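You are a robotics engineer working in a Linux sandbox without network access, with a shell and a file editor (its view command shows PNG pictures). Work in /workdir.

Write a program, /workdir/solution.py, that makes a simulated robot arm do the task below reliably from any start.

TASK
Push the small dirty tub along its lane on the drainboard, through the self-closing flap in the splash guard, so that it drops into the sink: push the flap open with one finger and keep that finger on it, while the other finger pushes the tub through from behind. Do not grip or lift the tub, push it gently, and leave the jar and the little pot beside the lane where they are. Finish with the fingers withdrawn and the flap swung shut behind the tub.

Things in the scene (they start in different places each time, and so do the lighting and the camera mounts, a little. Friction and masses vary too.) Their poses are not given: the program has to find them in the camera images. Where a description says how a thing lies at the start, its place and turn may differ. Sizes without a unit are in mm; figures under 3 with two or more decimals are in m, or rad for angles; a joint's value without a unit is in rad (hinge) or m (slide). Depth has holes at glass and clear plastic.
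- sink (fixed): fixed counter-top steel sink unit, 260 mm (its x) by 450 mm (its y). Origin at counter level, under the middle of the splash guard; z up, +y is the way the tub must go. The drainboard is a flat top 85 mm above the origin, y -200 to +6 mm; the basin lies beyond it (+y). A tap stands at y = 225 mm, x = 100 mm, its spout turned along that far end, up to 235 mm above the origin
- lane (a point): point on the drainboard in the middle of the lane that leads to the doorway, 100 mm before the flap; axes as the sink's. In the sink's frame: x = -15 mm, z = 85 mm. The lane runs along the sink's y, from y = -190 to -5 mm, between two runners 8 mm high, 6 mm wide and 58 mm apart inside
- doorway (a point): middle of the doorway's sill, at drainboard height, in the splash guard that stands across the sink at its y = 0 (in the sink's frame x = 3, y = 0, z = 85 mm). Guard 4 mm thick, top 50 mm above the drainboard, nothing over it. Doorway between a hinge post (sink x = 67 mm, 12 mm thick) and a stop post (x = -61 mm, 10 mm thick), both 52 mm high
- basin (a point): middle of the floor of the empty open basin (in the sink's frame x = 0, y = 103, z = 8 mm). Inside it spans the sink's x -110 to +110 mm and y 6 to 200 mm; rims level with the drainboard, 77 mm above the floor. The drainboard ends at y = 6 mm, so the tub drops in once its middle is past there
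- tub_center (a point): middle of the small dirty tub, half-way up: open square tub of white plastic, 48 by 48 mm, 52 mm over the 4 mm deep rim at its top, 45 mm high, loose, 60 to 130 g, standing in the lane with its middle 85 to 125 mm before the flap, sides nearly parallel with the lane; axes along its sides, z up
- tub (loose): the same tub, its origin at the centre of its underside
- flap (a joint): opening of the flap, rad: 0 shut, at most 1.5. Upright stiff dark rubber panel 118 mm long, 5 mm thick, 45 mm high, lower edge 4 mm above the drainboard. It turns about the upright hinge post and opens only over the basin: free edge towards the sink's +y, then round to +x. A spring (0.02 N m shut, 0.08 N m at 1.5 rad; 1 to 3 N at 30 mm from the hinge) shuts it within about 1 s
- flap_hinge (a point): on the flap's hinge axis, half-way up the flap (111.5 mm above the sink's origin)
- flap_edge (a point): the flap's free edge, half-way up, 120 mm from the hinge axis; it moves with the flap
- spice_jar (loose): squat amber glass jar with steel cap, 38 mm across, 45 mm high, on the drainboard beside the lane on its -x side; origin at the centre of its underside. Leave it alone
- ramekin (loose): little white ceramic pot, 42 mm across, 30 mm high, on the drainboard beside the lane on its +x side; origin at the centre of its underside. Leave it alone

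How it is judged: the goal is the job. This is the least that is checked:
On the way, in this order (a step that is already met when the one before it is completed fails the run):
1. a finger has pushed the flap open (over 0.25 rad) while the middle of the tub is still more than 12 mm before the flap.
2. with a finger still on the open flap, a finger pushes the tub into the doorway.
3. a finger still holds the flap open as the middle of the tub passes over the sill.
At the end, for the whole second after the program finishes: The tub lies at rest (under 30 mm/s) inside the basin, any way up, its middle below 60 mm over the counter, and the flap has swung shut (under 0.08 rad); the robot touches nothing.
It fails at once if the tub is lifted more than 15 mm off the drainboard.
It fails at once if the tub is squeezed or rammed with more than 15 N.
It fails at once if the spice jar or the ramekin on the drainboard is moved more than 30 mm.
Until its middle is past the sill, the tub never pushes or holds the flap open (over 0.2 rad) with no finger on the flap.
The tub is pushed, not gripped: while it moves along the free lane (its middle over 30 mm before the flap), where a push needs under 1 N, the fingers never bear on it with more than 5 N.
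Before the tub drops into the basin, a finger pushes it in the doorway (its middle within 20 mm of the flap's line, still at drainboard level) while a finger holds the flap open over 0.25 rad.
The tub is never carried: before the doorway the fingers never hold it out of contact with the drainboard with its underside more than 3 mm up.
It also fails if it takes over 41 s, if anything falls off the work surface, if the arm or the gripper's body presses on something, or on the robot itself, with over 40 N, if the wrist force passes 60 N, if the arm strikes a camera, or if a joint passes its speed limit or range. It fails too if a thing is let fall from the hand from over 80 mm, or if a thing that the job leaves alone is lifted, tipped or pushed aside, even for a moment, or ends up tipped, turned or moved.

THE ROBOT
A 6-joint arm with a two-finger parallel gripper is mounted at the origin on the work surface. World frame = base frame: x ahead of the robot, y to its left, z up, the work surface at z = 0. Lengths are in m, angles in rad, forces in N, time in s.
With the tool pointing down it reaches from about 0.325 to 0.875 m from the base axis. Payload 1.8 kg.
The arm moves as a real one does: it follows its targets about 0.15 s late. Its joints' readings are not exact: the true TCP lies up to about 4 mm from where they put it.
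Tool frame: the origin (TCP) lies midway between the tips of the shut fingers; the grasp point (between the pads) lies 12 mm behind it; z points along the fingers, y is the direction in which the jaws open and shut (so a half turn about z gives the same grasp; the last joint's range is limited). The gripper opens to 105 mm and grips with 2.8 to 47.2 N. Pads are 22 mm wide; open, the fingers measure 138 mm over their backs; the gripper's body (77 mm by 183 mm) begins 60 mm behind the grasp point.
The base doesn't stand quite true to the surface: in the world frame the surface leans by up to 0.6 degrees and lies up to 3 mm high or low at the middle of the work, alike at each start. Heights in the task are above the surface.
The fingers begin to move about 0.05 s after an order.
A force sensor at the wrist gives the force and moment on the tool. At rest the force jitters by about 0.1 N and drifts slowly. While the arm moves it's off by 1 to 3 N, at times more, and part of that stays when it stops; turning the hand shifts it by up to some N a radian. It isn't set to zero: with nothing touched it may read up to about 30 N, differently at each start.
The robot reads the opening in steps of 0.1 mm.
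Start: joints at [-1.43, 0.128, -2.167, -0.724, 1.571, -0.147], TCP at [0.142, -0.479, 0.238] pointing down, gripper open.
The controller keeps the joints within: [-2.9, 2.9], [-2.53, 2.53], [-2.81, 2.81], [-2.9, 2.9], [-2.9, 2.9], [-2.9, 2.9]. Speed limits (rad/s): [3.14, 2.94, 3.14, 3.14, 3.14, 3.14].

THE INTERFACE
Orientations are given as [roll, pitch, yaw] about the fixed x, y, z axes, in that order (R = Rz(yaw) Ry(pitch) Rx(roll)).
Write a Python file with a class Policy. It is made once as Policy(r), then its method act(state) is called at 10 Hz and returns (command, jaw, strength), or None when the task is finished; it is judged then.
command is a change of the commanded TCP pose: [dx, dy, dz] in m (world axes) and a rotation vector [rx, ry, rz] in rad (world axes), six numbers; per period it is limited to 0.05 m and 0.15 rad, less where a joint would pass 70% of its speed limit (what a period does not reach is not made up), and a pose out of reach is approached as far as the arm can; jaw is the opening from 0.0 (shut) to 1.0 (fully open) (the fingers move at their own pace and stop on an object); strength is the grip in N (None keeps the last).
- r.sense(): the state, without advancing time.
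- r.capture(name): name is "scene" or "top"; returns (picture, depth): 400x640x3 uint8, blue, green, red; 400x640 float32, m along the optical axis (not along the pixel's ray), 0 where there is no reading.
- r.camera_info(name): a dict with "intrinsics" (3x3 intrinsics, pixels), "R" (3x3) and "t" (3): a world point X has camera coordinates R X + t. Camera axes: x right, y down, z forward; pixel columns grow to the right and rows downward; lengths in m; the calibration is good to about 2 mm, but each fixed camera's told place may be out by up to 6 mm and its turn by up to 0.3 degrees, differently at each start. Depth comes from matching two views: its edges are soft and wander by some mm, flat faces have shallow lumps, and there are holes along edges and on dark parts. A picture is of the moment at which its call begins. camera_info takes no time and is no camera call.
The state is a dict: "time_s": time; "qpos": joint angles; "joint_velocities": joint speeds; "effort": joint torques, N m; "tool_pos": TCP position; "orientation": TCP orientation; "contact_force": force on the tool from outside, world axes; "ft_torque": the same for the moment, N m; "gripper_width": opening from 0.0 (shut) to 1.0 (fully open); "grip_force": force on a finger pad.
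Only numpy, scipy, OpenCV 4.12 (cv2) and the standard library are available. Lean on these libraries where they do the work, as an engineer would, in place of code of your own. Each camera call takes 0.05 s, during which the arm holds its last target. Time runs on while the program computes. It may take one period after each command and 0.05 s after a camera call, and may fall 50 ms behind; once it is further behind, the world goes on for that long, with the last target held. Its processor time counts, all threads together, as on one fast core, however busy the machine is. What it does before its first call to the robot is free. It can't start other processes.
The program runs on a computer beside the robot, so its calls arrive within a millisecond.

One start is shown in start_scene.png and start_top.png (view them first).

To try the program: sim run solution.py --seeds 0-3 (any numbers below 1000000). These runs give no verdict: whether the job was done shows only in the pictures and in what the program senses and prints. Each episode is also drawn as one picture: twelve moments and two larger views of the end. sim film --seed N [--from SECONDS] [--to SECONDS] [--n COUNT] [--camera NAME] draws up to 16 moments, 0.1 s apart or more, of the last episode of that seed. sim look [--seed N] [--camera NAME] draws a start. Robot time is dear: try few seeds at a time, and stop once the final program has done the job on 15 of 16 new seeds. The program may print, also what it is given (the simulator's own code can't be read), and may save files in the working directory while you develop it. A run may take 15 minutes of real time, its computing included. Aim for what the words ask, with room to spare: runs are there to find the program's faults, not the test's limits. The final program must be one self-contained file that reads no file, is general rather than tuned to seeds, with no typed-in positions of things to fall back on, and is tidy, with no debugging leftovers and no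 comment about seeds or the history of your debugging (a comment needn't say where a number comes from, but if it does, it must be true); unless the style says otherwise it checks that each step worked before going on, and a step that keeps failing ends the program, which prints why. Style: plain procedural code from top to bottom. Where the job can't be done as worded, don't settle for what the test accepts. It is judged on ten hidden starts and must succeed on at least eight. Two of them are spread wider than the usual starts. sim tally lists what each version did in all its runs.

View /workdir/start_scene.png

View /workdir/start_top.png

```bash
cd /workdir; ls -la; sim --help; sim run --help; sim look --help; sim film --help; nproc; python3 -c "import matplotlib; print(matplotlib.__version__)"
```

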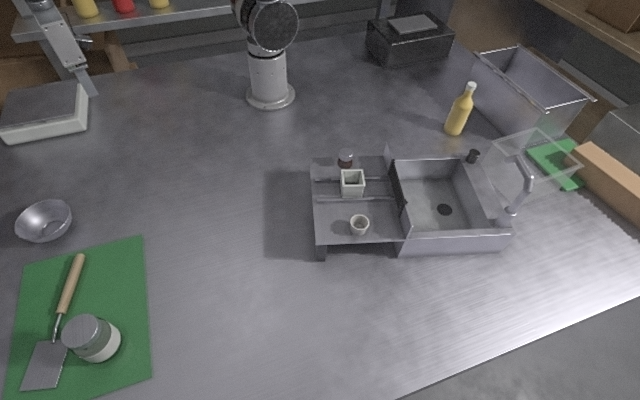

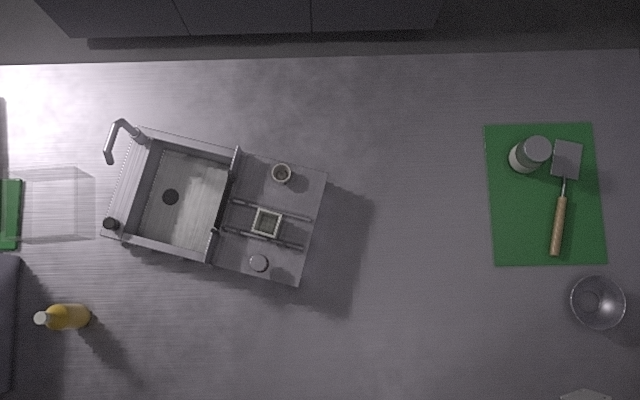

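```text
total 672
drwxr-xr-x  3 agent agent   4096 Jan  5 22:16 .
drwxr-xr-x 23 root  root    4096 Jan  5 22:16 ..
drwxr-xr-x  2 agent agent   4096 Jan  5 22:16 pics
-rw-r--r--  1 agent agent 340577 Jan  1  1970 start_scene.png
-rw-r--r--  1 agent agent 330990 Jan  1  1970 start_top.png
usage: sim [-h] {run,look,film,tally} ...

positional arguments:
  {run,look,film,tally}

options:
  -h, --help            show this help message and exit
usage: sim run [-h] [--seeds SEEDS] [--film] program

positional arguments:
  program

options:
  -h, --help     show this help message and exit
  --seeds SEEDS
  --film
usage: sim look [-h] [--seed SEED] [--camera CAMERA]

options:
  -h, --help       show this help message and exit
  --seed SEED
  --camera CAMERA
usage: sim film [-h] [--seed SEED] [--from START] [--to STOP] [--n N]
                [--camera CAMERA]

options:
  -h, --help       show this help message and exit
  --seed SEED
  --from START
  --to STOP
  --n N
  --camera CAMERA
4
Traceback (most recent call last):
  File "<string>", line 1, in <module>
    import matplotlib; print(matplotlib.__version__)
    ^^^^^^^^^^^^^^^^^
ModuleNotFoundError: No module named 'matplotlib'
```

```bash
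cd /workdir; mkdir -p data; cat > grab.py <<'E'
import numpy as np, pickle, glob
class Policy:
    def __init__(s,r):
        d={'state':r.sense()}
        for n in('scene','top'):
            d[n]=[r.capture(n) for _ in range(3)]; d[n+'_info']=r.camera_info(n)
        k=int(abs(d['top_info']['t'][0])*1e7)%100000
        pickle.dump(d,open('/workdir/data/g%05d.pkl'%k,'wb')); print(k,d['state'],d['top_info'],d['scene_info'])
    def act(s,st): return None
E
sim run grab.py --seeds 0-5; ls data pics
```

```text
seed 0: ran (1.6 s)
  peaks (forces smoothed over 0.04 s; joint_speed as a share of its limit): {'wrist_N': 0.01, 'joint_speed': 0.0}
  printed:
    52425 {'time_s': 0.0, 'qpos': array([-1.42973201,  0.12879164, -2.16783469, -0.72373017,  1.57080214,
           -0.14677613]), 'joint_velocities': array([ 0.00049785, -0.00039724, -0.00104508, -0.00083335, -0.00119217,
           -0.00021418]), 'effort': array([ 8.98560806e-02, -2.55542063e+01,  1.91892718e+01, -3.30403562e+00,
           -7.60033800e-03,  8.43433236e-03]), 'tool_pos': array([ 0.14184066, -0.47889016,  0.23761352]), 'orientation': array([-3.14127980e+00,  2.07640966e-03, -1.28295557e+00]), 'contact_force': array([ 2.56992457,  4.68020605, -7.82281101]), 'ft_torque': array([ 0.15795658, -0.01480791,  0.04385736]), 'grip_force': 0.0, 'gripper_width': 1.0000189825360668} {'intrinsics': array([[528.14487771,   0.        , 318.15526465],
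           [  0.        , 528.14487771, 209.87966021],
           [  0.        ,   0.        ,   1.        ]]), 'R': array([[ 1.09262766e-02, -9.99938743e-01,  1.76815687e-03],
           [-9.85599774e-01, -1.10679589e-02, -1.68732288e-01],
           [ 1.68741522e-01,  1.00920639e-04, -9.85660331e-01]]), 't': array([-0.05524256,  0.56175085,  1.15012324])} {'intrinsics': array([[345.22556481,   0.        , 311.79694266],
           [  0.        , 345.22556481, 203.18992277],
           [  0.        ,   0.        ,   1.        ]]), 'R': array([[ 0.35284675,  0.93567587,  0.00313506],
           [ 0.72873132, -0.27270251, -0.62815922],
           [-0.58689849,  0.22392856, -0.77807851]]), 't': array([-0.14337807, -0.36152653,  1.21800166])}
seed 1: ran (1.6 s)
  peaks (forces smoothed over 0.04 s; joint_speed as a share of its limit): {'wrist_N': 0.01, 'joint_speed': 0.0}
  printed:
    74483 {'time_s': 0.0, 'qpos': array([-1.42969636,  0.12882431, -2.16788441, -0.72376565,  1.57081221,
           -0.14668183]), 'joint_velocities': array([-0.00028021,  0.00015124, -0.00087913, -0.0004119 ,  0.00097293,
            0.00076755]), 'effort': array([ 9.44807517e-02, -2.55821716e+01,  1.91998270e+01, -3.30086851e+00,
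            1.59659566e-02,  1.97635117e-02]), 'tool_pos': array([ 0.14185778, -0.47886998,  0.23758254]), 'orientation': array([-3.14126318e+00,  2.12136768e-03, -1.28301420e+00]), 'contact_force': array([ 0.62535275, -4.6465752 , -2.02220365]), 'ft_torque': array([0.01736166, 0.00189458, 0.0134873 ]), 'grip_force': 0.0, 'gripper_width': 1.0000189825360668} {'intrinsics': array([[528.14487771,   0.        , 318.15526465],
           [  0.        , 528.14487771, 209.87966021],
           [  0.        ,   0.        ,   1.        ]]), 'R': array([[ 0.01424137, -0.99950721,  0.0279737 ],
           [-0.98463872, -0.01888758, -0.17357953],
           [ 0.17402234, -0.02507198, -0.98442248]]), 't': array([-0.06744837,  0.56351698,  1.12825255])} {'intrinsics': array([[345.22556481,   0.        , 311.79694266],
           [  0.        , 345.22556481, 203.18992277],
           [  0.        ,   0.        ,   1.        ]]), 'R': array([[ 0.35958879,  0.93301684, -0.01324693],
           [ 0.75300824, -0.29853823, -0.58639024],
           [-0.55106668,  0.20088431, -0.80992037]]), 't': array([-0.15278725, -0.40434439,  1.18611219])}
seed 2: ran (1.6 s)
  peaks (forces smoothed over 0.04 s; joint_speed as a share of its limit): {'wrist_N': 0.01, 'joint_speed': 0.0}
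  printed:
    21172 {'time_s': 0.0, 'qpos': array([-1.42964838,  0.12882553, -2.16786148, -0.72373349,  1.57077342,
           -0.14665323]), 'joint_velocities': array([-4.20516688e-04, -5.51243279e-04,  7.97155674e-04,  4.08798322e-05,
            4.27750322e-04, -1.04150437e-03]), 'effort': array([ 8.99326932e-02, -2.56009703e+01,  1.91884384e+01, -3.30446076e+00,
           -5.66522907e-03, -1.54581864e-02]), 'tool_pos': array([ 0.14187286, -0.47886716,  0.23758557]), 'orientation': array([-3.14130009e+00,  2.13738592e-03, -1.28299481e+00]), 'contact_force': array([-0.19446386, -1.61869738, -6.76250473]), 'ft_torque': array([ 0.03307342, -0.10179498,  0.02453697]), 'grip_force': 0.0, 'gripper_width': 1.0000189825360668} {'intrinsics': array([[528.14487771,   0.        , 318.15526465],
           [  0.        , 528.14487771, 209.87966021],
           [  0.        ,   0.        ,   1.        ]]), 'R': array([[ 0.00220555, -0.9995613 , -0.02953531],
           [-0.98572687,  0.00279881, -0.16832917],
           [ 0.16833798,  0.02948501, -0.98528826]]), 't': array([-0.02211722,  0.55632325,  1.13538013])} {'intrinsics': array([[345.22556481,   0.        , 311.79694266],
           [  0.        , 345.22556481, 203.18992277],
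           [  0.        ,   0.        ,   1.        ]]), 'R': array([[ 0.36036729,  0.9327623 ,  0.00948258],
           [ 0.73926992, -0.27938365, -0.61271915],
           [-0.56887205,  0.22781412, -0.79024384]]), 't': array([-0.17089005, -0.36073639,  1.18326178])}
seed 3: ran (1.6 s)
  peaks (forces smoothed over 0.04 s; joint_speed as a share of its limit): {'wrist_N': 0.01, 'joint_speed': 0.0}
  printed:
    24966 {'time_s': 0.0, 'qpos': array([-1.42968295,  0.12881912, -2.16789709, -0.72373754,  1.57086019,
           -0.14670061]), 'joint_velocities': array([-0.00060581,  0.00051506,  0.0002048 ,  0.00026485, -0.00047628,
           -0.00077728]), 'effort': array([ 7.20833447e-02, -2.56325538e+01,  1.91836339e+01, -3.28053482e+00,
            4.39839244e-03, -3.15448105e-03]), 'tool_pos': array([ 0.14187288, -0.47885539,  0.23757377]), 'orientation': array([-3.14121047e+00,  2.14956018e-03, -1.28298200e+00]), 'contact_force': array([2.2652673 , 0.11753083, 0.45890186]), 'ft_torque': array([-0.00838597, -0.02834149,  0.02327664]), 'grip_force': 0.0, 'gripper_width': 1.0000189825360668} {'intrinsics': array([[528.14487771,   0.        , 318.15526465],
           [  0.        , 528.14487771, 209.87966021],
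           [  0.        ,   0.        ,   1.        ]]), 'R': array([[ 0.01480914, -0.99988559, -0.00308058],
           [-0.99163624, -0.01429176, -0.12827045],
           [ 0.12821175,  0.00495439, -0.99173444]]), 't': array([-0.06249669,  0.54186907,  1.18495057])} {'intrinsics': array([[345.22556481,   0.        , 311.79694266],
           [  0.        , 345.22556481, 203.18992277],
           [  0.        ,   0.        ,   1.        ]]), 'R': array([[ 0.32726532,  0.94491705, -0.00540092],
           [ 0.74119555, -0.26024468, -0.61879065],
           [-0.5861114 ,  0.19850559, -0.78553737]]), 't': array([-0.12989223, -0.36656385,  1.20146845])}
seed 4: ran (1.6 s)
  peaks (forces smoothed over 0.04 s; joint_speed as a share of its limit): {'wrist_N': 0.01, 'joint_speed': 0.0}
  printed:
    32196 {'time_s': 0.0, 'qpos': array([-1.42968796,  0.12882582, -2.16787155, -0.72370896,  1.57081965,
           -0.14670305]), 'joint_velocities': array([-1.87752747e-04,  2.19328880e-04, -2.38367346e-04, -8.67298556e-04,
           -7.73312098e-04,  5.34549232e-05]), 'effort': array([ 8.62134755e-02, -2.56175171e+01,  1.91835384e+01, -3.29600359e+00,
           -2.47375483e-02, -1.17663717e-02]), 'tool_pos': array([ 0.14186244, -0.47886181,  0.23757598]), 'orientation': array([-3.14124915e+00,  2.16512238e-03, -1.28298457e+00]), 'contact_force': array([-5.78135864, -0.5987428 , -1.68255548]), 'ft_torque': array([-0.02914546,  0.15761383,  0.05660639]), 'grip_force': 0.0, 'gripper_width': 1.0000189825360668} {'intrinsics': array([[528.14487771,   0.        , 318.15526465],
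           [  0.        , 528.14487771, 209.87966021],
           [  0.        ,   0.        ,   1.        ]]), 'R': array([[-0.02702427, -0.99962893, -0.00342028],
           [-0.98530706,  0.02721399, -0.16861018],
           [ 0.16864069, -0.00118654, -0.98567688]]), 't': array([-0.04321967,  0.58039043,  1.15293614])} {'intrinsics': array([[345.22556481,   0.        , 311.79694266],
           [  0.        , 345.22556481, 203.18992277],
           [  0.        ,   0.        ,   1.        ]]), 'R': array([[ 0.30079283,  0.95364783,  0.00891554],
           [ 0.71319444, -0.21872467, -0.66596787],
           [-0.63314877,  0.20667688, -0.74592715]]), 't': array([-0.10942979, -0.31813695,  1.23520258])}
seed 5: ran (1.6 s)
  peaks (forces smoothed over 0.04 s; joint_speed as a share of its limit): {'wrist_N': 0.01, 'joint_speed': 0.0}
  printed:
    55377 {'time_s': 0.0, 'qpos': array([-1.42968027,  0.12878801, -2.16788082, -0.72379191,  1.57082642,
           -0.14674784]), 'joint_velocities': array([ 2.40949944e-04,  1.14034237e-03, -4.66872400e-04, -1.36929724e-03,
            9.27628274e-05, -2.31875059e-04]), 'effort': array([ 8.83229474e-02, -2.56566037e+01,  1.91621777e+01, -3.28617414e+00,
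           -3.04614002e-02,  9.83251514e-03]), 'tool_pos': array([ 0.14186975, -0.47887584,  0.23760741]), 'orientation': array([-3.14125866e+00,  2.05382945e-03, -1.28293211e+00]), 'contact_force': array([ 0.96316374, -5.46562769, -1.10768328]), 'ft_torque': array([-0.38062126, -0.03494129, -0.1672766 ]), 'grip_force': 0.0, 'gripper_width': 1.0000189825360668} {'intrinsics': array([[528.14487771,   0.        , 318.15526465],
           [  0.        , 528.14487771, 209.87966021],
           [  0.        ,   0.        ,   1.        ]]), 'R': array([[-0.0068536 , -0.99995232,  0.00695587],
           [-0.98716652,  0.00565579, -0.15959412],
           [ 0.15954717, -0.00796039, -0.98715821]]), 't': array([-0.05553771,  0.55725139,  1.16753193])} {'intrinsics': array([[345.22556481,   0.        , 311.79694266],
           [  0.        , 345.22556481, 203.18992277],
           [  0.        ,   0.        ,   1.        ]]), 'R': array([[ 0.32696054,  0.94502433, -0.0050811 ],
           [ 0.73236302, -0.25677452, -0.63064352],
           [-0.59727817,  0.20247433, -0.77605601]]), 't': array([-0.13261511, -0.36536431,  1.22239525])}
6 run
data:
g21172.pkl
g24966.pkl
g32196.pkl
g52425.pkl
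g55377.pkl
g74483.pkl

pics:
```

```bash
cd /workdir; i=0; for k in 52425 74483 21172 24966 32196 55377; do mv data/g$k.pkl data/s$i.pkl; i=$((i+1)); done
cat > v.py <<'E'
import numpy as np,cv2,pickle
def cloud(d,info):
    K=info['intrinsics'];v,u=np.indices(d.shape)
    P=np.dstack([(u-K[0,2])/K[0,0]*d,(v-K[1,2])/K[1,1]*d,d])
    return (P-info['t'])@info['R']
if __name__=='__main__':
    D=[pickle.load(open(f'data/s{i}.pkl','rb')) for i in range(6)]
    cv2.imwrite('a.png',np.vstack([np.hstack([d['top'][0][0] for d in D[i:i+2]]) for i in(0,2,4)]))
    d=D[0];o=[]
    for n,(x,y) in(('top',(90,105)),('scene',(290,100))):
        im,de=d[n][0];z=cloud(de,d[n+'_info'])[...,2]
        c=cv2.applyColorMap(np.clip((z-.06)/.09*255,0,255).astype('u1'),cv2.COLORMAP_TURBO);c[de==0]=0
        o.append(np.hstack([cv2.resize(a[y:y+190,x:x+250],None,fx=4,fy=4,interpolation=cv2.INTER_CUBIC if a is im else 0) for a in(im,c)]))
    cv2.imwrite('b.png',np.vstack(o))
E
python3 v.py
```

View /workdir/a.png

View /workdir/b.png

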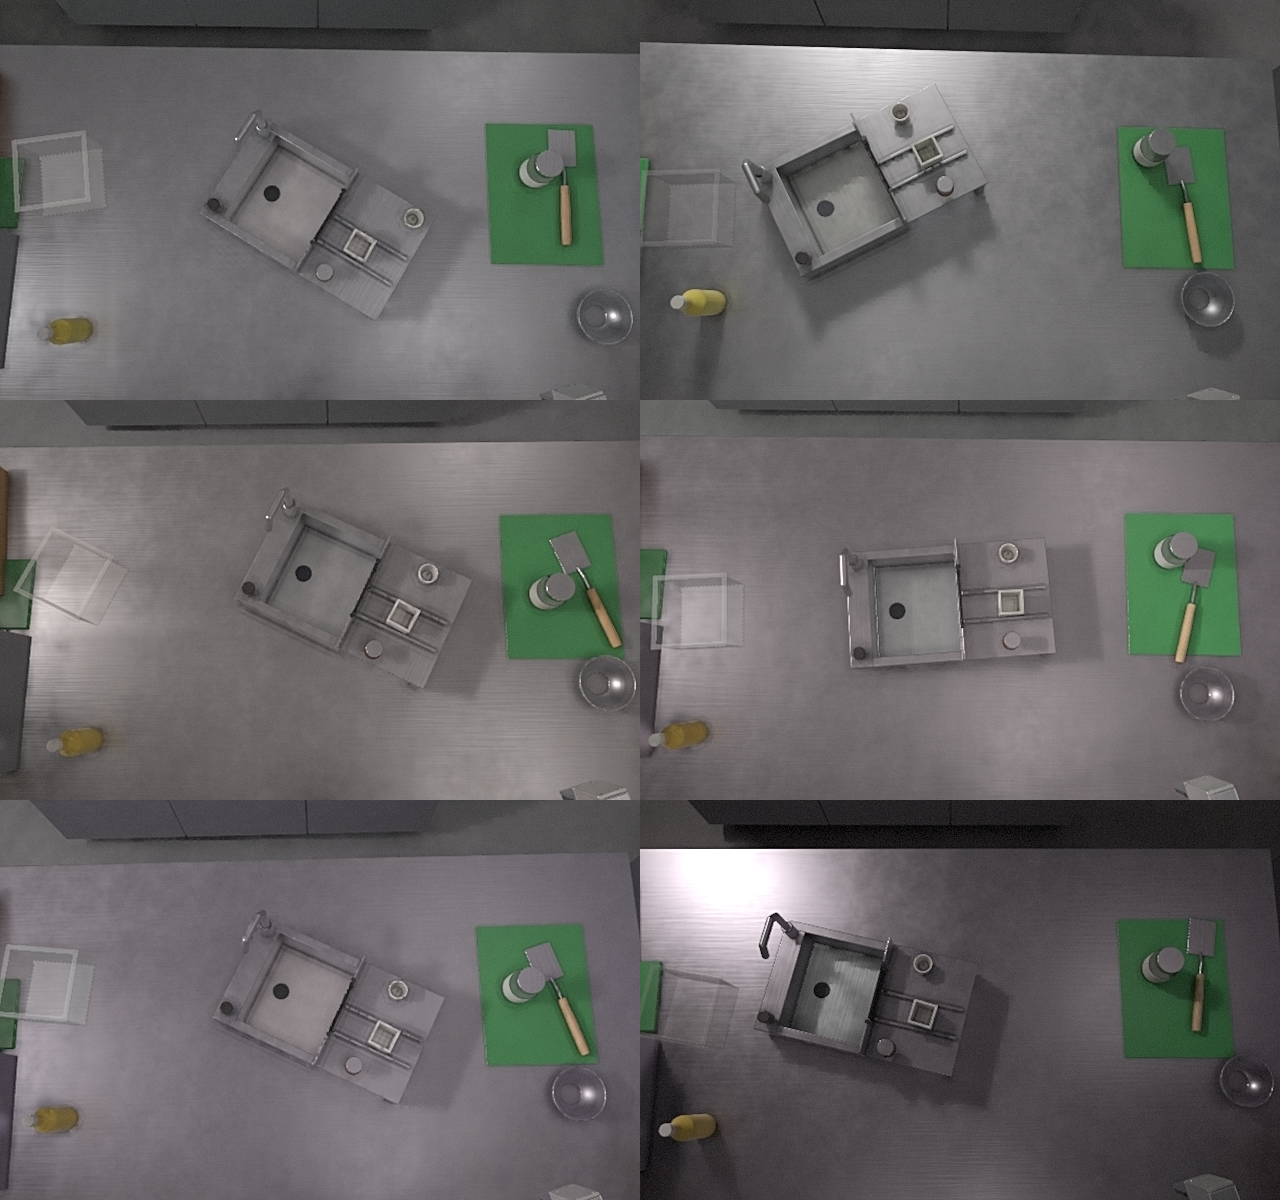

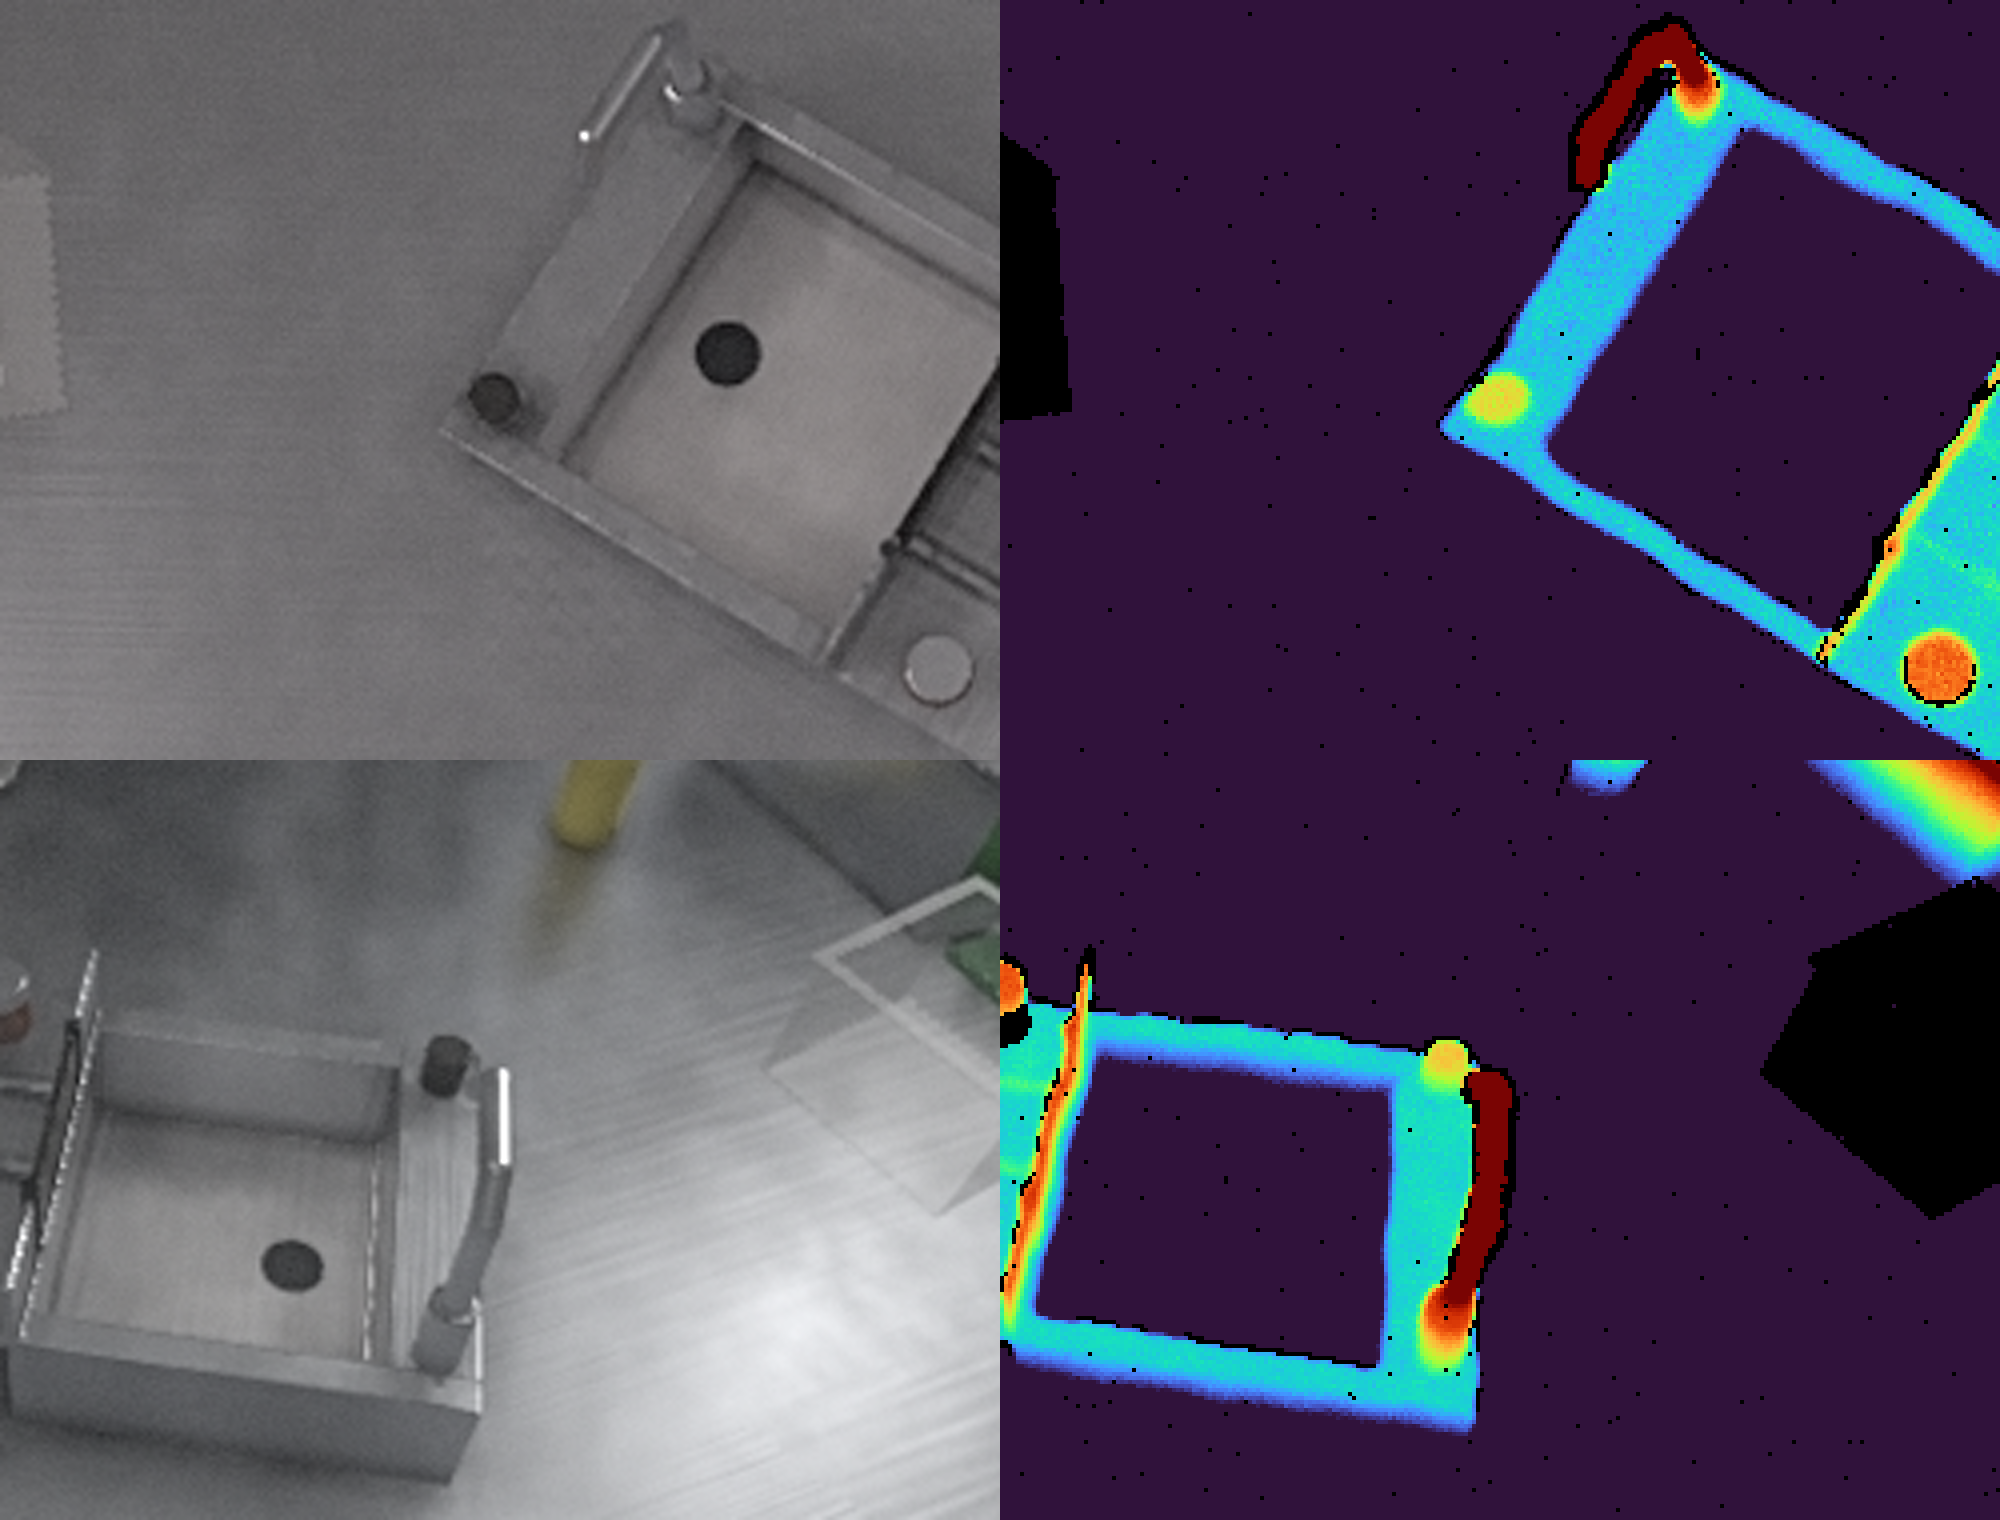

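```bash
cd /workdir; cat > per.py <<'E'
import cv2
import numpy as np
from scipy.optimize import least_squares
from scipy.spatial.transform import Rotation
BOARD_Z=0.085
def cloud(d,info):
    K=info['intrinsics'];v,u=np.nonzero(d>0);z=d[v,u]
    P=np.c_[(u-K[0,2])/K[0,0]*z,(v-K[1,2])/K[1,1]*z,z]
    return (P-info['t'])@info['R']
def rough_sink(P):
    cell=0.005; n=240; corner=np.array([0.0,-0.6])
    P=P[abs(P[:,2]-BOARD_Z)<0.02]
    g=np.histogram2d(P[:,1],P[:,0],n,[[corner[1],corner[1]+n*cell],[corner[0],corner[0]+n*cell]])[0]
    g=(g>0).astype(np.float32)
    v,u=np.mgrid[-62:63,-62:63]*cell
    best=(-1,)
    for yaw in np.radians(np.arange(-180,180,3)):
        x=u*np.cos(yaw)+v*np.sin(yaw);y=v*np.cos(yaw)-u*np.sin(yaw)
        top=(abs(x)<.13)&(abs(y-.025)<.225)&~((abs(x)<.11)&(abs(y-.103)<.097))
        near=(abs(x)<.15)&(abs(y-.025)<.245)
        k=(2.*top-near).astype(np.float32)/top.sum()
        _,s,_,at=cv2.minMaxLoc(cv2.filter2D(g,-1,k,borderType=cv2.BORDER_CONSTANT))
        if s>best[0]: best=(s,yaw,corner+(np.array(at)+.5)*cell)
    return best[0],np.r_[best[2],0,0,0,best[1]]
def to_sink(P,p): return (P-p[:3])@Rotation.from_euler('xyz',p[3:]).as_matrix()
def box(P,lo,hi):
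    q=np.maximum(np.array(lo)-P,P-np.array(hi))
    return np.linalg.norm(np.maximum(q,0),axis=1)+np.minimum(q.max(1),0)
def sdf(Q):
    body=np.maximum(box(Q,(-.13,-.2,-1),(.13,.25,.085)),-box(Q,(-.11,.006,.008),(.11,.2,1)))
    return np.minimum(body,box(Q,(-.13,-.002,0),(.13,.002,.135)))
def fit(P,p):
    for gate in(.015,.007):
        Q=to_sink(P,p); m=(abs(Q[:,0])<.15)&(abs(Q[:,1]-.025)<.25)&(Q[:,2]>np.where(Q[:,1]>0,.025,.07))
        S=P[m][abs(sdf(Q[m]))<gate]; S=S[::max(1,len(S)//5000)]
        r=least_squares(lambda p:sdf(to_sink(S,p)),p,loss='soft_l1',f_scale=.002,max_nfev=15);p=r.x
    return p,np.sqrt(np.mean(r.fun**2))
E
cat > t.py <<'E'
from per import *
import pickle,time
np.set_printoptions(precision=1,suppress=True)
rows=[[],[]]
for i in range(6):
    d=pickle.load(open(f'data/s{i}.pkl','rb'))
    t=time.process_time();s,p0=rough_sink(cloud(d['top'][0][1],d['top_info']));print(i,s,time.process_time()-t)
    for j,n in enumerate(('top','scene')):
        I=d[n+'_info']
        for k in range(2):
            t=time.process_time();p,e=fit(cloud(d[n][k][1],I),p0);print('  ',n,p[:3]*1e3,np.degrees(p[3:]),round(e*1e3,2),round(time.process_time()-t,2))
        y,x=np.mgrid[270:-220:-1,-150:150]*1e-3
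        W=np.dstack([x,y,x*0+.085])@Rotation.from_euler('xyz',p[3:]).as_matrix().T+p[:3]
        c=(W@I['R'].T+I['t'])@I['intrinsics'].T;c=(c[...,:2]/c[...,2:]).astype('f4')
        im=cv2.remap(np.mean([a[0] for a in d[n]],0).astype('u1'),c,None,cv2.INTER_CUBIC);im=cv2.normalize(im,None,0,330,cv2.NORM_MINMAX)
        for X,Y in[(a,b) for a in(-130,130) for b in(-200,-100,100,250)]+[(a,b) for a in(-110,110) for b in(6,200)]+[(a,b) for a in(-47,17) for b in(-190,-50)]: cv2.circle(im,(X+150,270-Y),1,(0,0,255),-1)
        rows[j].append(im)
cv2.imwrite('a.png',np.vstack([np.hstack(r) for r in rows]))
E
python3 t.py
```

View /workdir/a.png

```text
0 0.8661284446716309 0.6698469429999999
   top [533.8 -69.    0.6] [ -0.4   0.1 -30.4] 2.56 0.53
   top [533.4 -67.7   0.6] [ -0.3   0.4 -30.8] 2.57 0.7
   scene [531.3 -69.2   2.9] [ -0.    0.3 -30.6] 1.89 0.68
   scene [531.  -68.9   2.9] [ -0.1   0.4 -30.7] 1.84 0.84
1 0.8494949340820312 0.669034892
   top [643.3 115.4  -4.7] [ 0.3  0.1 28.3] 2.53 0.83
   top [643.5 115.5  -4.6] [ 0.2  0.1 28.4] 2.53 1.23
   scene [648.7 108.9  -6.6] [ 0.1  0.1 28.1] 1.84 1.01
   scene [648.6 108.7  -6.7] [ 0.1  0.1 28.3] 1.81 1.04
2 0.83658367395401 0.7690008650000006
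   top [ 587.  -121.1    2.8] [ -0.1   0.2 -25.5] 2.55 1.12
   top [ 587.2 -120.6    2.7] [ -0.    0.2 -25.5] 2.55 0.8
   scene [ 576.8 -118.7   -3.8] [ -0.1   0.3 -26.1] 1.8 0.94
   scene [ 576.8 -119.    -3.8] [ -0.1   0.3 -26. ] 1.79 1.03
3 0.8522383570671082 0.8348958790000012
   top [557.5 -59.3   1.6] [-0.5  0.2  5. ] 2.62 0.58
   top [557.1 -60.1   1.7] [-0.4  0.3  5.2] 2.58 0.79
   scene [553.9 -54.7  -6.4] [-0.2  0.1  5. ] 1.84 0.81
   scene [553.9 -54.3  -6.4] [-0.2  0.1  4.9] 1.83 0.54
4 0.8909090757369995 0.7110278269999988
   top [ 569.5 -105.7   -7. ] [ -0.2   0.3 -26.7] 2.6 0.75
   top [ 569.8 -105.8   -6.9] [ -0.2   0.2 -26.5] 2.62 1.09
   scene [ 566.8 -105.9    1.7] [ -0.4   0.4 -26.6] 1.77 1.07
   scene [ 566.6 -106.1    1.6] [ -0.3   0.4 -26.6] 1.79 1.02
5 0.8701211214065552 0.7202746019999999
   top [581.2 120.7  -6.8] [ -0.    0.3 -13.8] 2.57 0.92
   top [580.6 120.9  -6.7] [ -0.1   0.3 -13.7] 2.69 1.19
   scene [577.5 119.3  -2.4] [ -0.4   0.2 -13.4] 1.84 0.85
   scene [577.2 118.9  -2.4] [ -0.4   0.2 -13.3] 1.89 0.92
```

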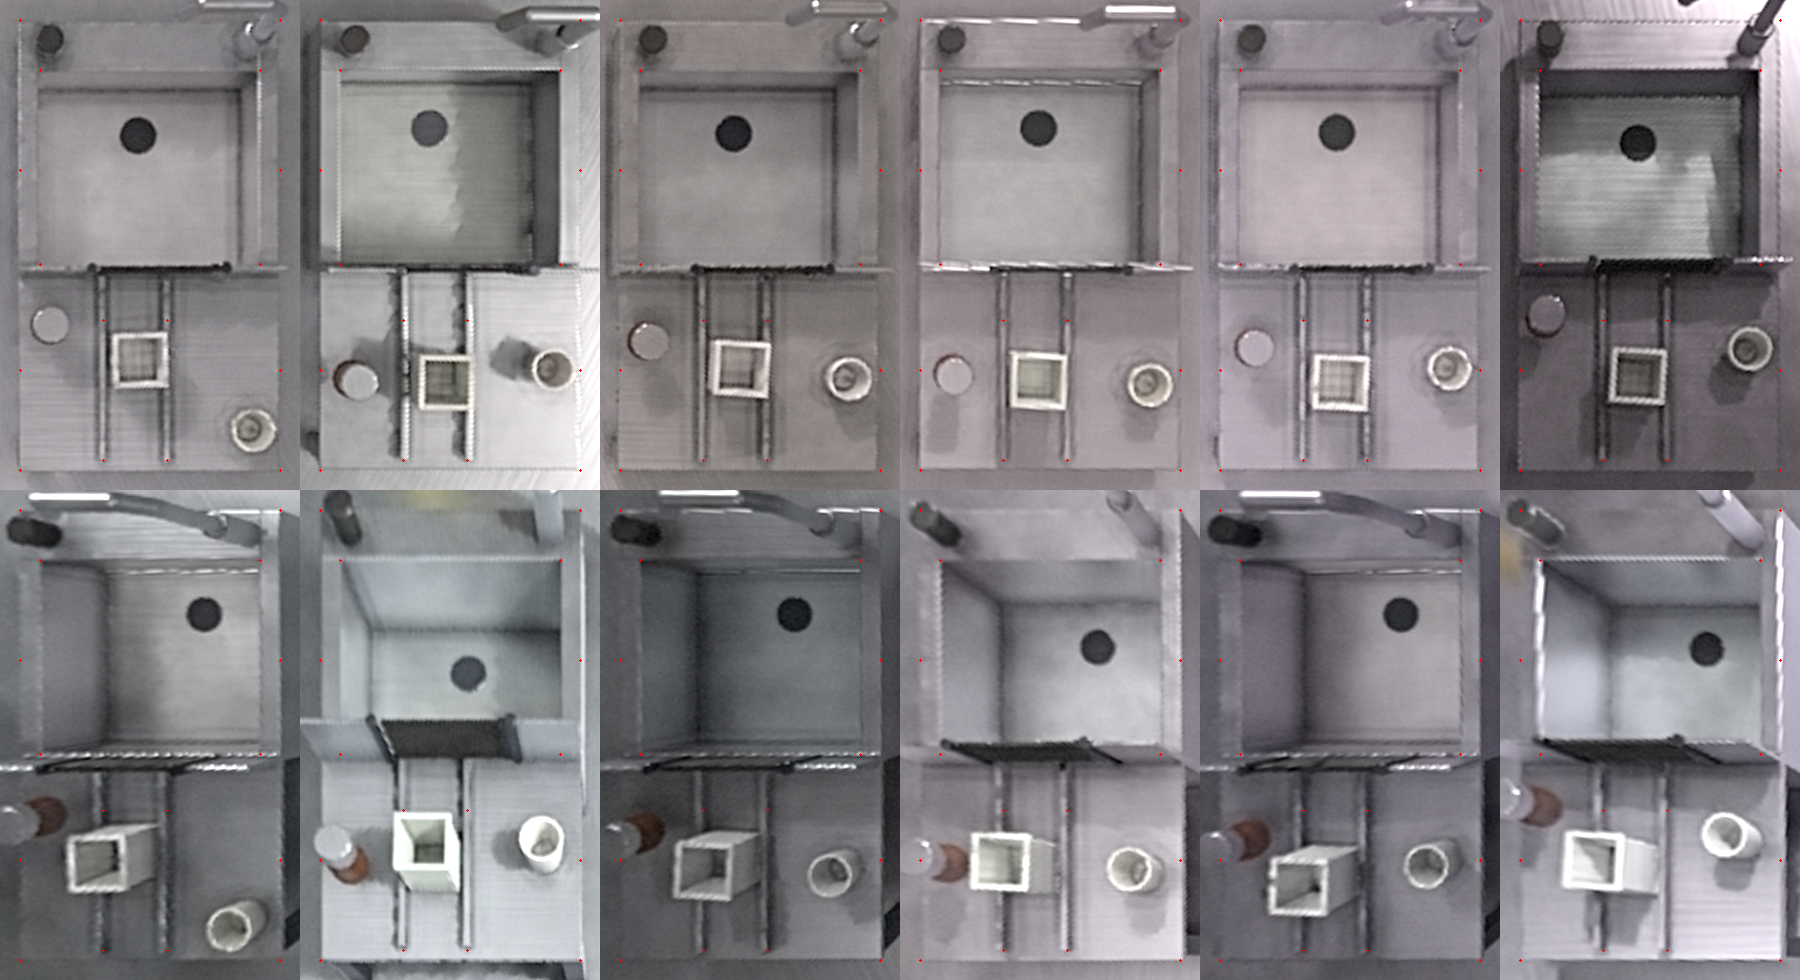

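```bash
cd /workdir; cp per.py hov.py; cat >> hov.py <<'E'
import pickle
def run(r):
    d={n+'_info':r.camera_info(n) for n in('top','scene')}
    C={n:cloud(r.capture(n)[1],d[n+'_info']) for n in('top','scene')}
    s,p0=rough_sink(C['top']);print(r.sense()['time_s']);ps={n:fit(C[n],p0)[0] for n in C};d['ps']=ps;print(r.sense()['time_s'])
    p=(ps['top']+ps['scene'])/2;Rs=Rotation.from_euler('xyz',p[3:])
    st=r.sense();pos=st['tool_pos'].copy();R=Rotation.from_euler('xyz',st['orientation']);d['shots']=[]
    for tgt,tilt,N,jaw in(((-.015,-.1,.22),0,30,1),((-.015,-.1,.16),0,12,1),((-.015,-.1,.16),10,10,.85),((-.015,.03,.17),10,15,.85)):
        P=Rs.apply(tgt)+p[:3];Q=Rs*Rotation.from_euler('x',180+tilt,degrees=True)
        step=np.r_[P-pos,(Q*R.inv()).as_rotvec()];pos,R=P,Q
        for w in np.diff(.5-.5*np.cos(np.linspace(0,np.pi,N+1))): yield step*w,jaw,5
        for _ in range(7): yield np.zeros(6),jaw,5
        st=r.sense();print(st['time_s'],st['tool_pos']-P,st['qpos'],st['contact_force'])
        a=r.capture('top'); yield np.zeros(6),jaw,5
        d['shots'].append((st,a,r.capture('scene')))
    pickle.dump(d,open('/workdir/data/h%d.pkl'%(p[5]>0),'wb'))
class Policy:
    def __init__(s,r): s.g=run(r)
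    def act(s,st): return next(s.g,None)
E
sim run hov.py --seeds 1-2; cat > t2.py <<'E'
from per import *
import pickle
rows=[]
for h in(0,1):
    d=pickle.load(open(f'data/h{h}.pkl','rb'))
    rows.append(np.hstack([d['shots'][1][1][0],d['shots'][1][2][0],d['shots'][3][2][0]]))
    st,top,sc=d['shots'][1];I=d['scene_info'];c=I['intrinsics']@(I['R']@st['tool_pos']+I['t']);u,v=(c[:2]/c[2]).astype(int)
    o=[cv2.resize(sc[0][v-70:v+50,u-80:u+80],None,fx=4,fy=4,interpolation=cv2.INTER_CUBIC)]
    for a in(1,0):
        im=np.zeros((480,640,3),'u1')
        for g in range(-120,121,10): cv2.line(im,(320+3*g,0),(320+3*g,480),(40+60*(g==0),)*3);cv2.line(im,(0,380+3*g),(640,380+3*g),(40+60*(g==0),)*3)
        for n,s,col in(('top',top,(0,255,0)),('scene',sc,(0,200,255))):
            T=to_sink(cloud(s[1],d[n+'_info']),np.r_[st['tool_pos'],st['orientation']]);T=T[(abs(T[:,0])<.06)&(abs(T[:,1])<.11)]
            for q in T: cv2.circle(im,(int(320+3000*q[a]),int(380+3000*q[2])),1,col,-1)
        o.append(im)
    rows.append(np.hstack(o))
cv2.imwrite('a.png',np.vstack(rows))
E
python3 t2.py
```

View /workdir/a.png

```text
seed 1: ran (12.49 s, 0.79 s of it while the program computed)
  peaks (forces smoothed over 0.04 s; joint_speed as a share of its limit): {'wrist_N': 0.79, 'joint_speed': 0.26}
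  printed:
    0.4167
    0.8917
    4.5917 [ 6.18930462e-05 -6.63598171e-04  1.05466013e-03] [-0.08564916  0.55599161 -1.60901396 -0.59261013  1.57408768 -0.57966702] [ 0.54174488 -2.88866654 -2.44907342]
    6.6917 [ 0.0001066  -0.00054128  0.00109106] [-0.0852716   0.65067166 -1.6688875  -0.74716375  1.57417081 -0.57964942] [ 0.4086274  -2.72163934 -1.63096209]
    8.5917 [ 5.77782589e-05 -4.87555752e-04  8.74770871e-04] [-0.13027545  0.65881103 -1.58150143 -0.56461593  1.71546096 -0.63173787] [ 1.02304496 -2.93819739 -1.69498153]
    10.9917 [ 0.0001074  -0.00073941  0.0008126 ] [ 0.03635192  0.54273127 -1.78196775 -0.67457088  1.73069529 -0.46347428] [ 1.3476615  -2.91364655 -1.95784172]
seed 2: ran (12.56 s, 0.86 s of it while the program computed)
  peaks (forces smoothed over 0.04 s; joint_speed as a share of its limit): {'wrist_N': 0.63, 'joint_speed': 0.17}
  printed:
    0.5
    0.9583
    4.6583 [ 1.98987026e-05 -7.42074259e-04  1.21831535e-03] [-0.49975107  0.30348282 -2.00163883 -0.73242283  1.56877558 -0.04961788] [ 0.06064871 -1.45225505 -6.27728427]
    6.7583 [ 3.40070469e-04 -6.88005990e-05  1.11999488e-03] [-0.49863236  0.42947212 -2.07169896 -0.92837239  1.5688435  -0.04991162] [ 0.46409326 -1.60887161 -7.00208288]
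    8.6583 [ 0.0001313  -0.00055747  0.00092788] [-0.56656739  0.42467186 -2.0763022  -0.90741491  1.74205641 -0.11825697] [-0.20286879 -1.51305196 -6.78736832]
    11.0583 [ 0.00033083 -0.00058276  0.00121562] [-0.33672     0.44987468 -2.02109005 -0.91852797  1.74365247  0.11542698] [-0.22426109 -1.74796865 -6.85812057]
seed 1 drawn, picture: /workdir/pics/film_8_1.png
seed 2 drawn, picture: /workdir/pics/film_8_2.png
2 run
```

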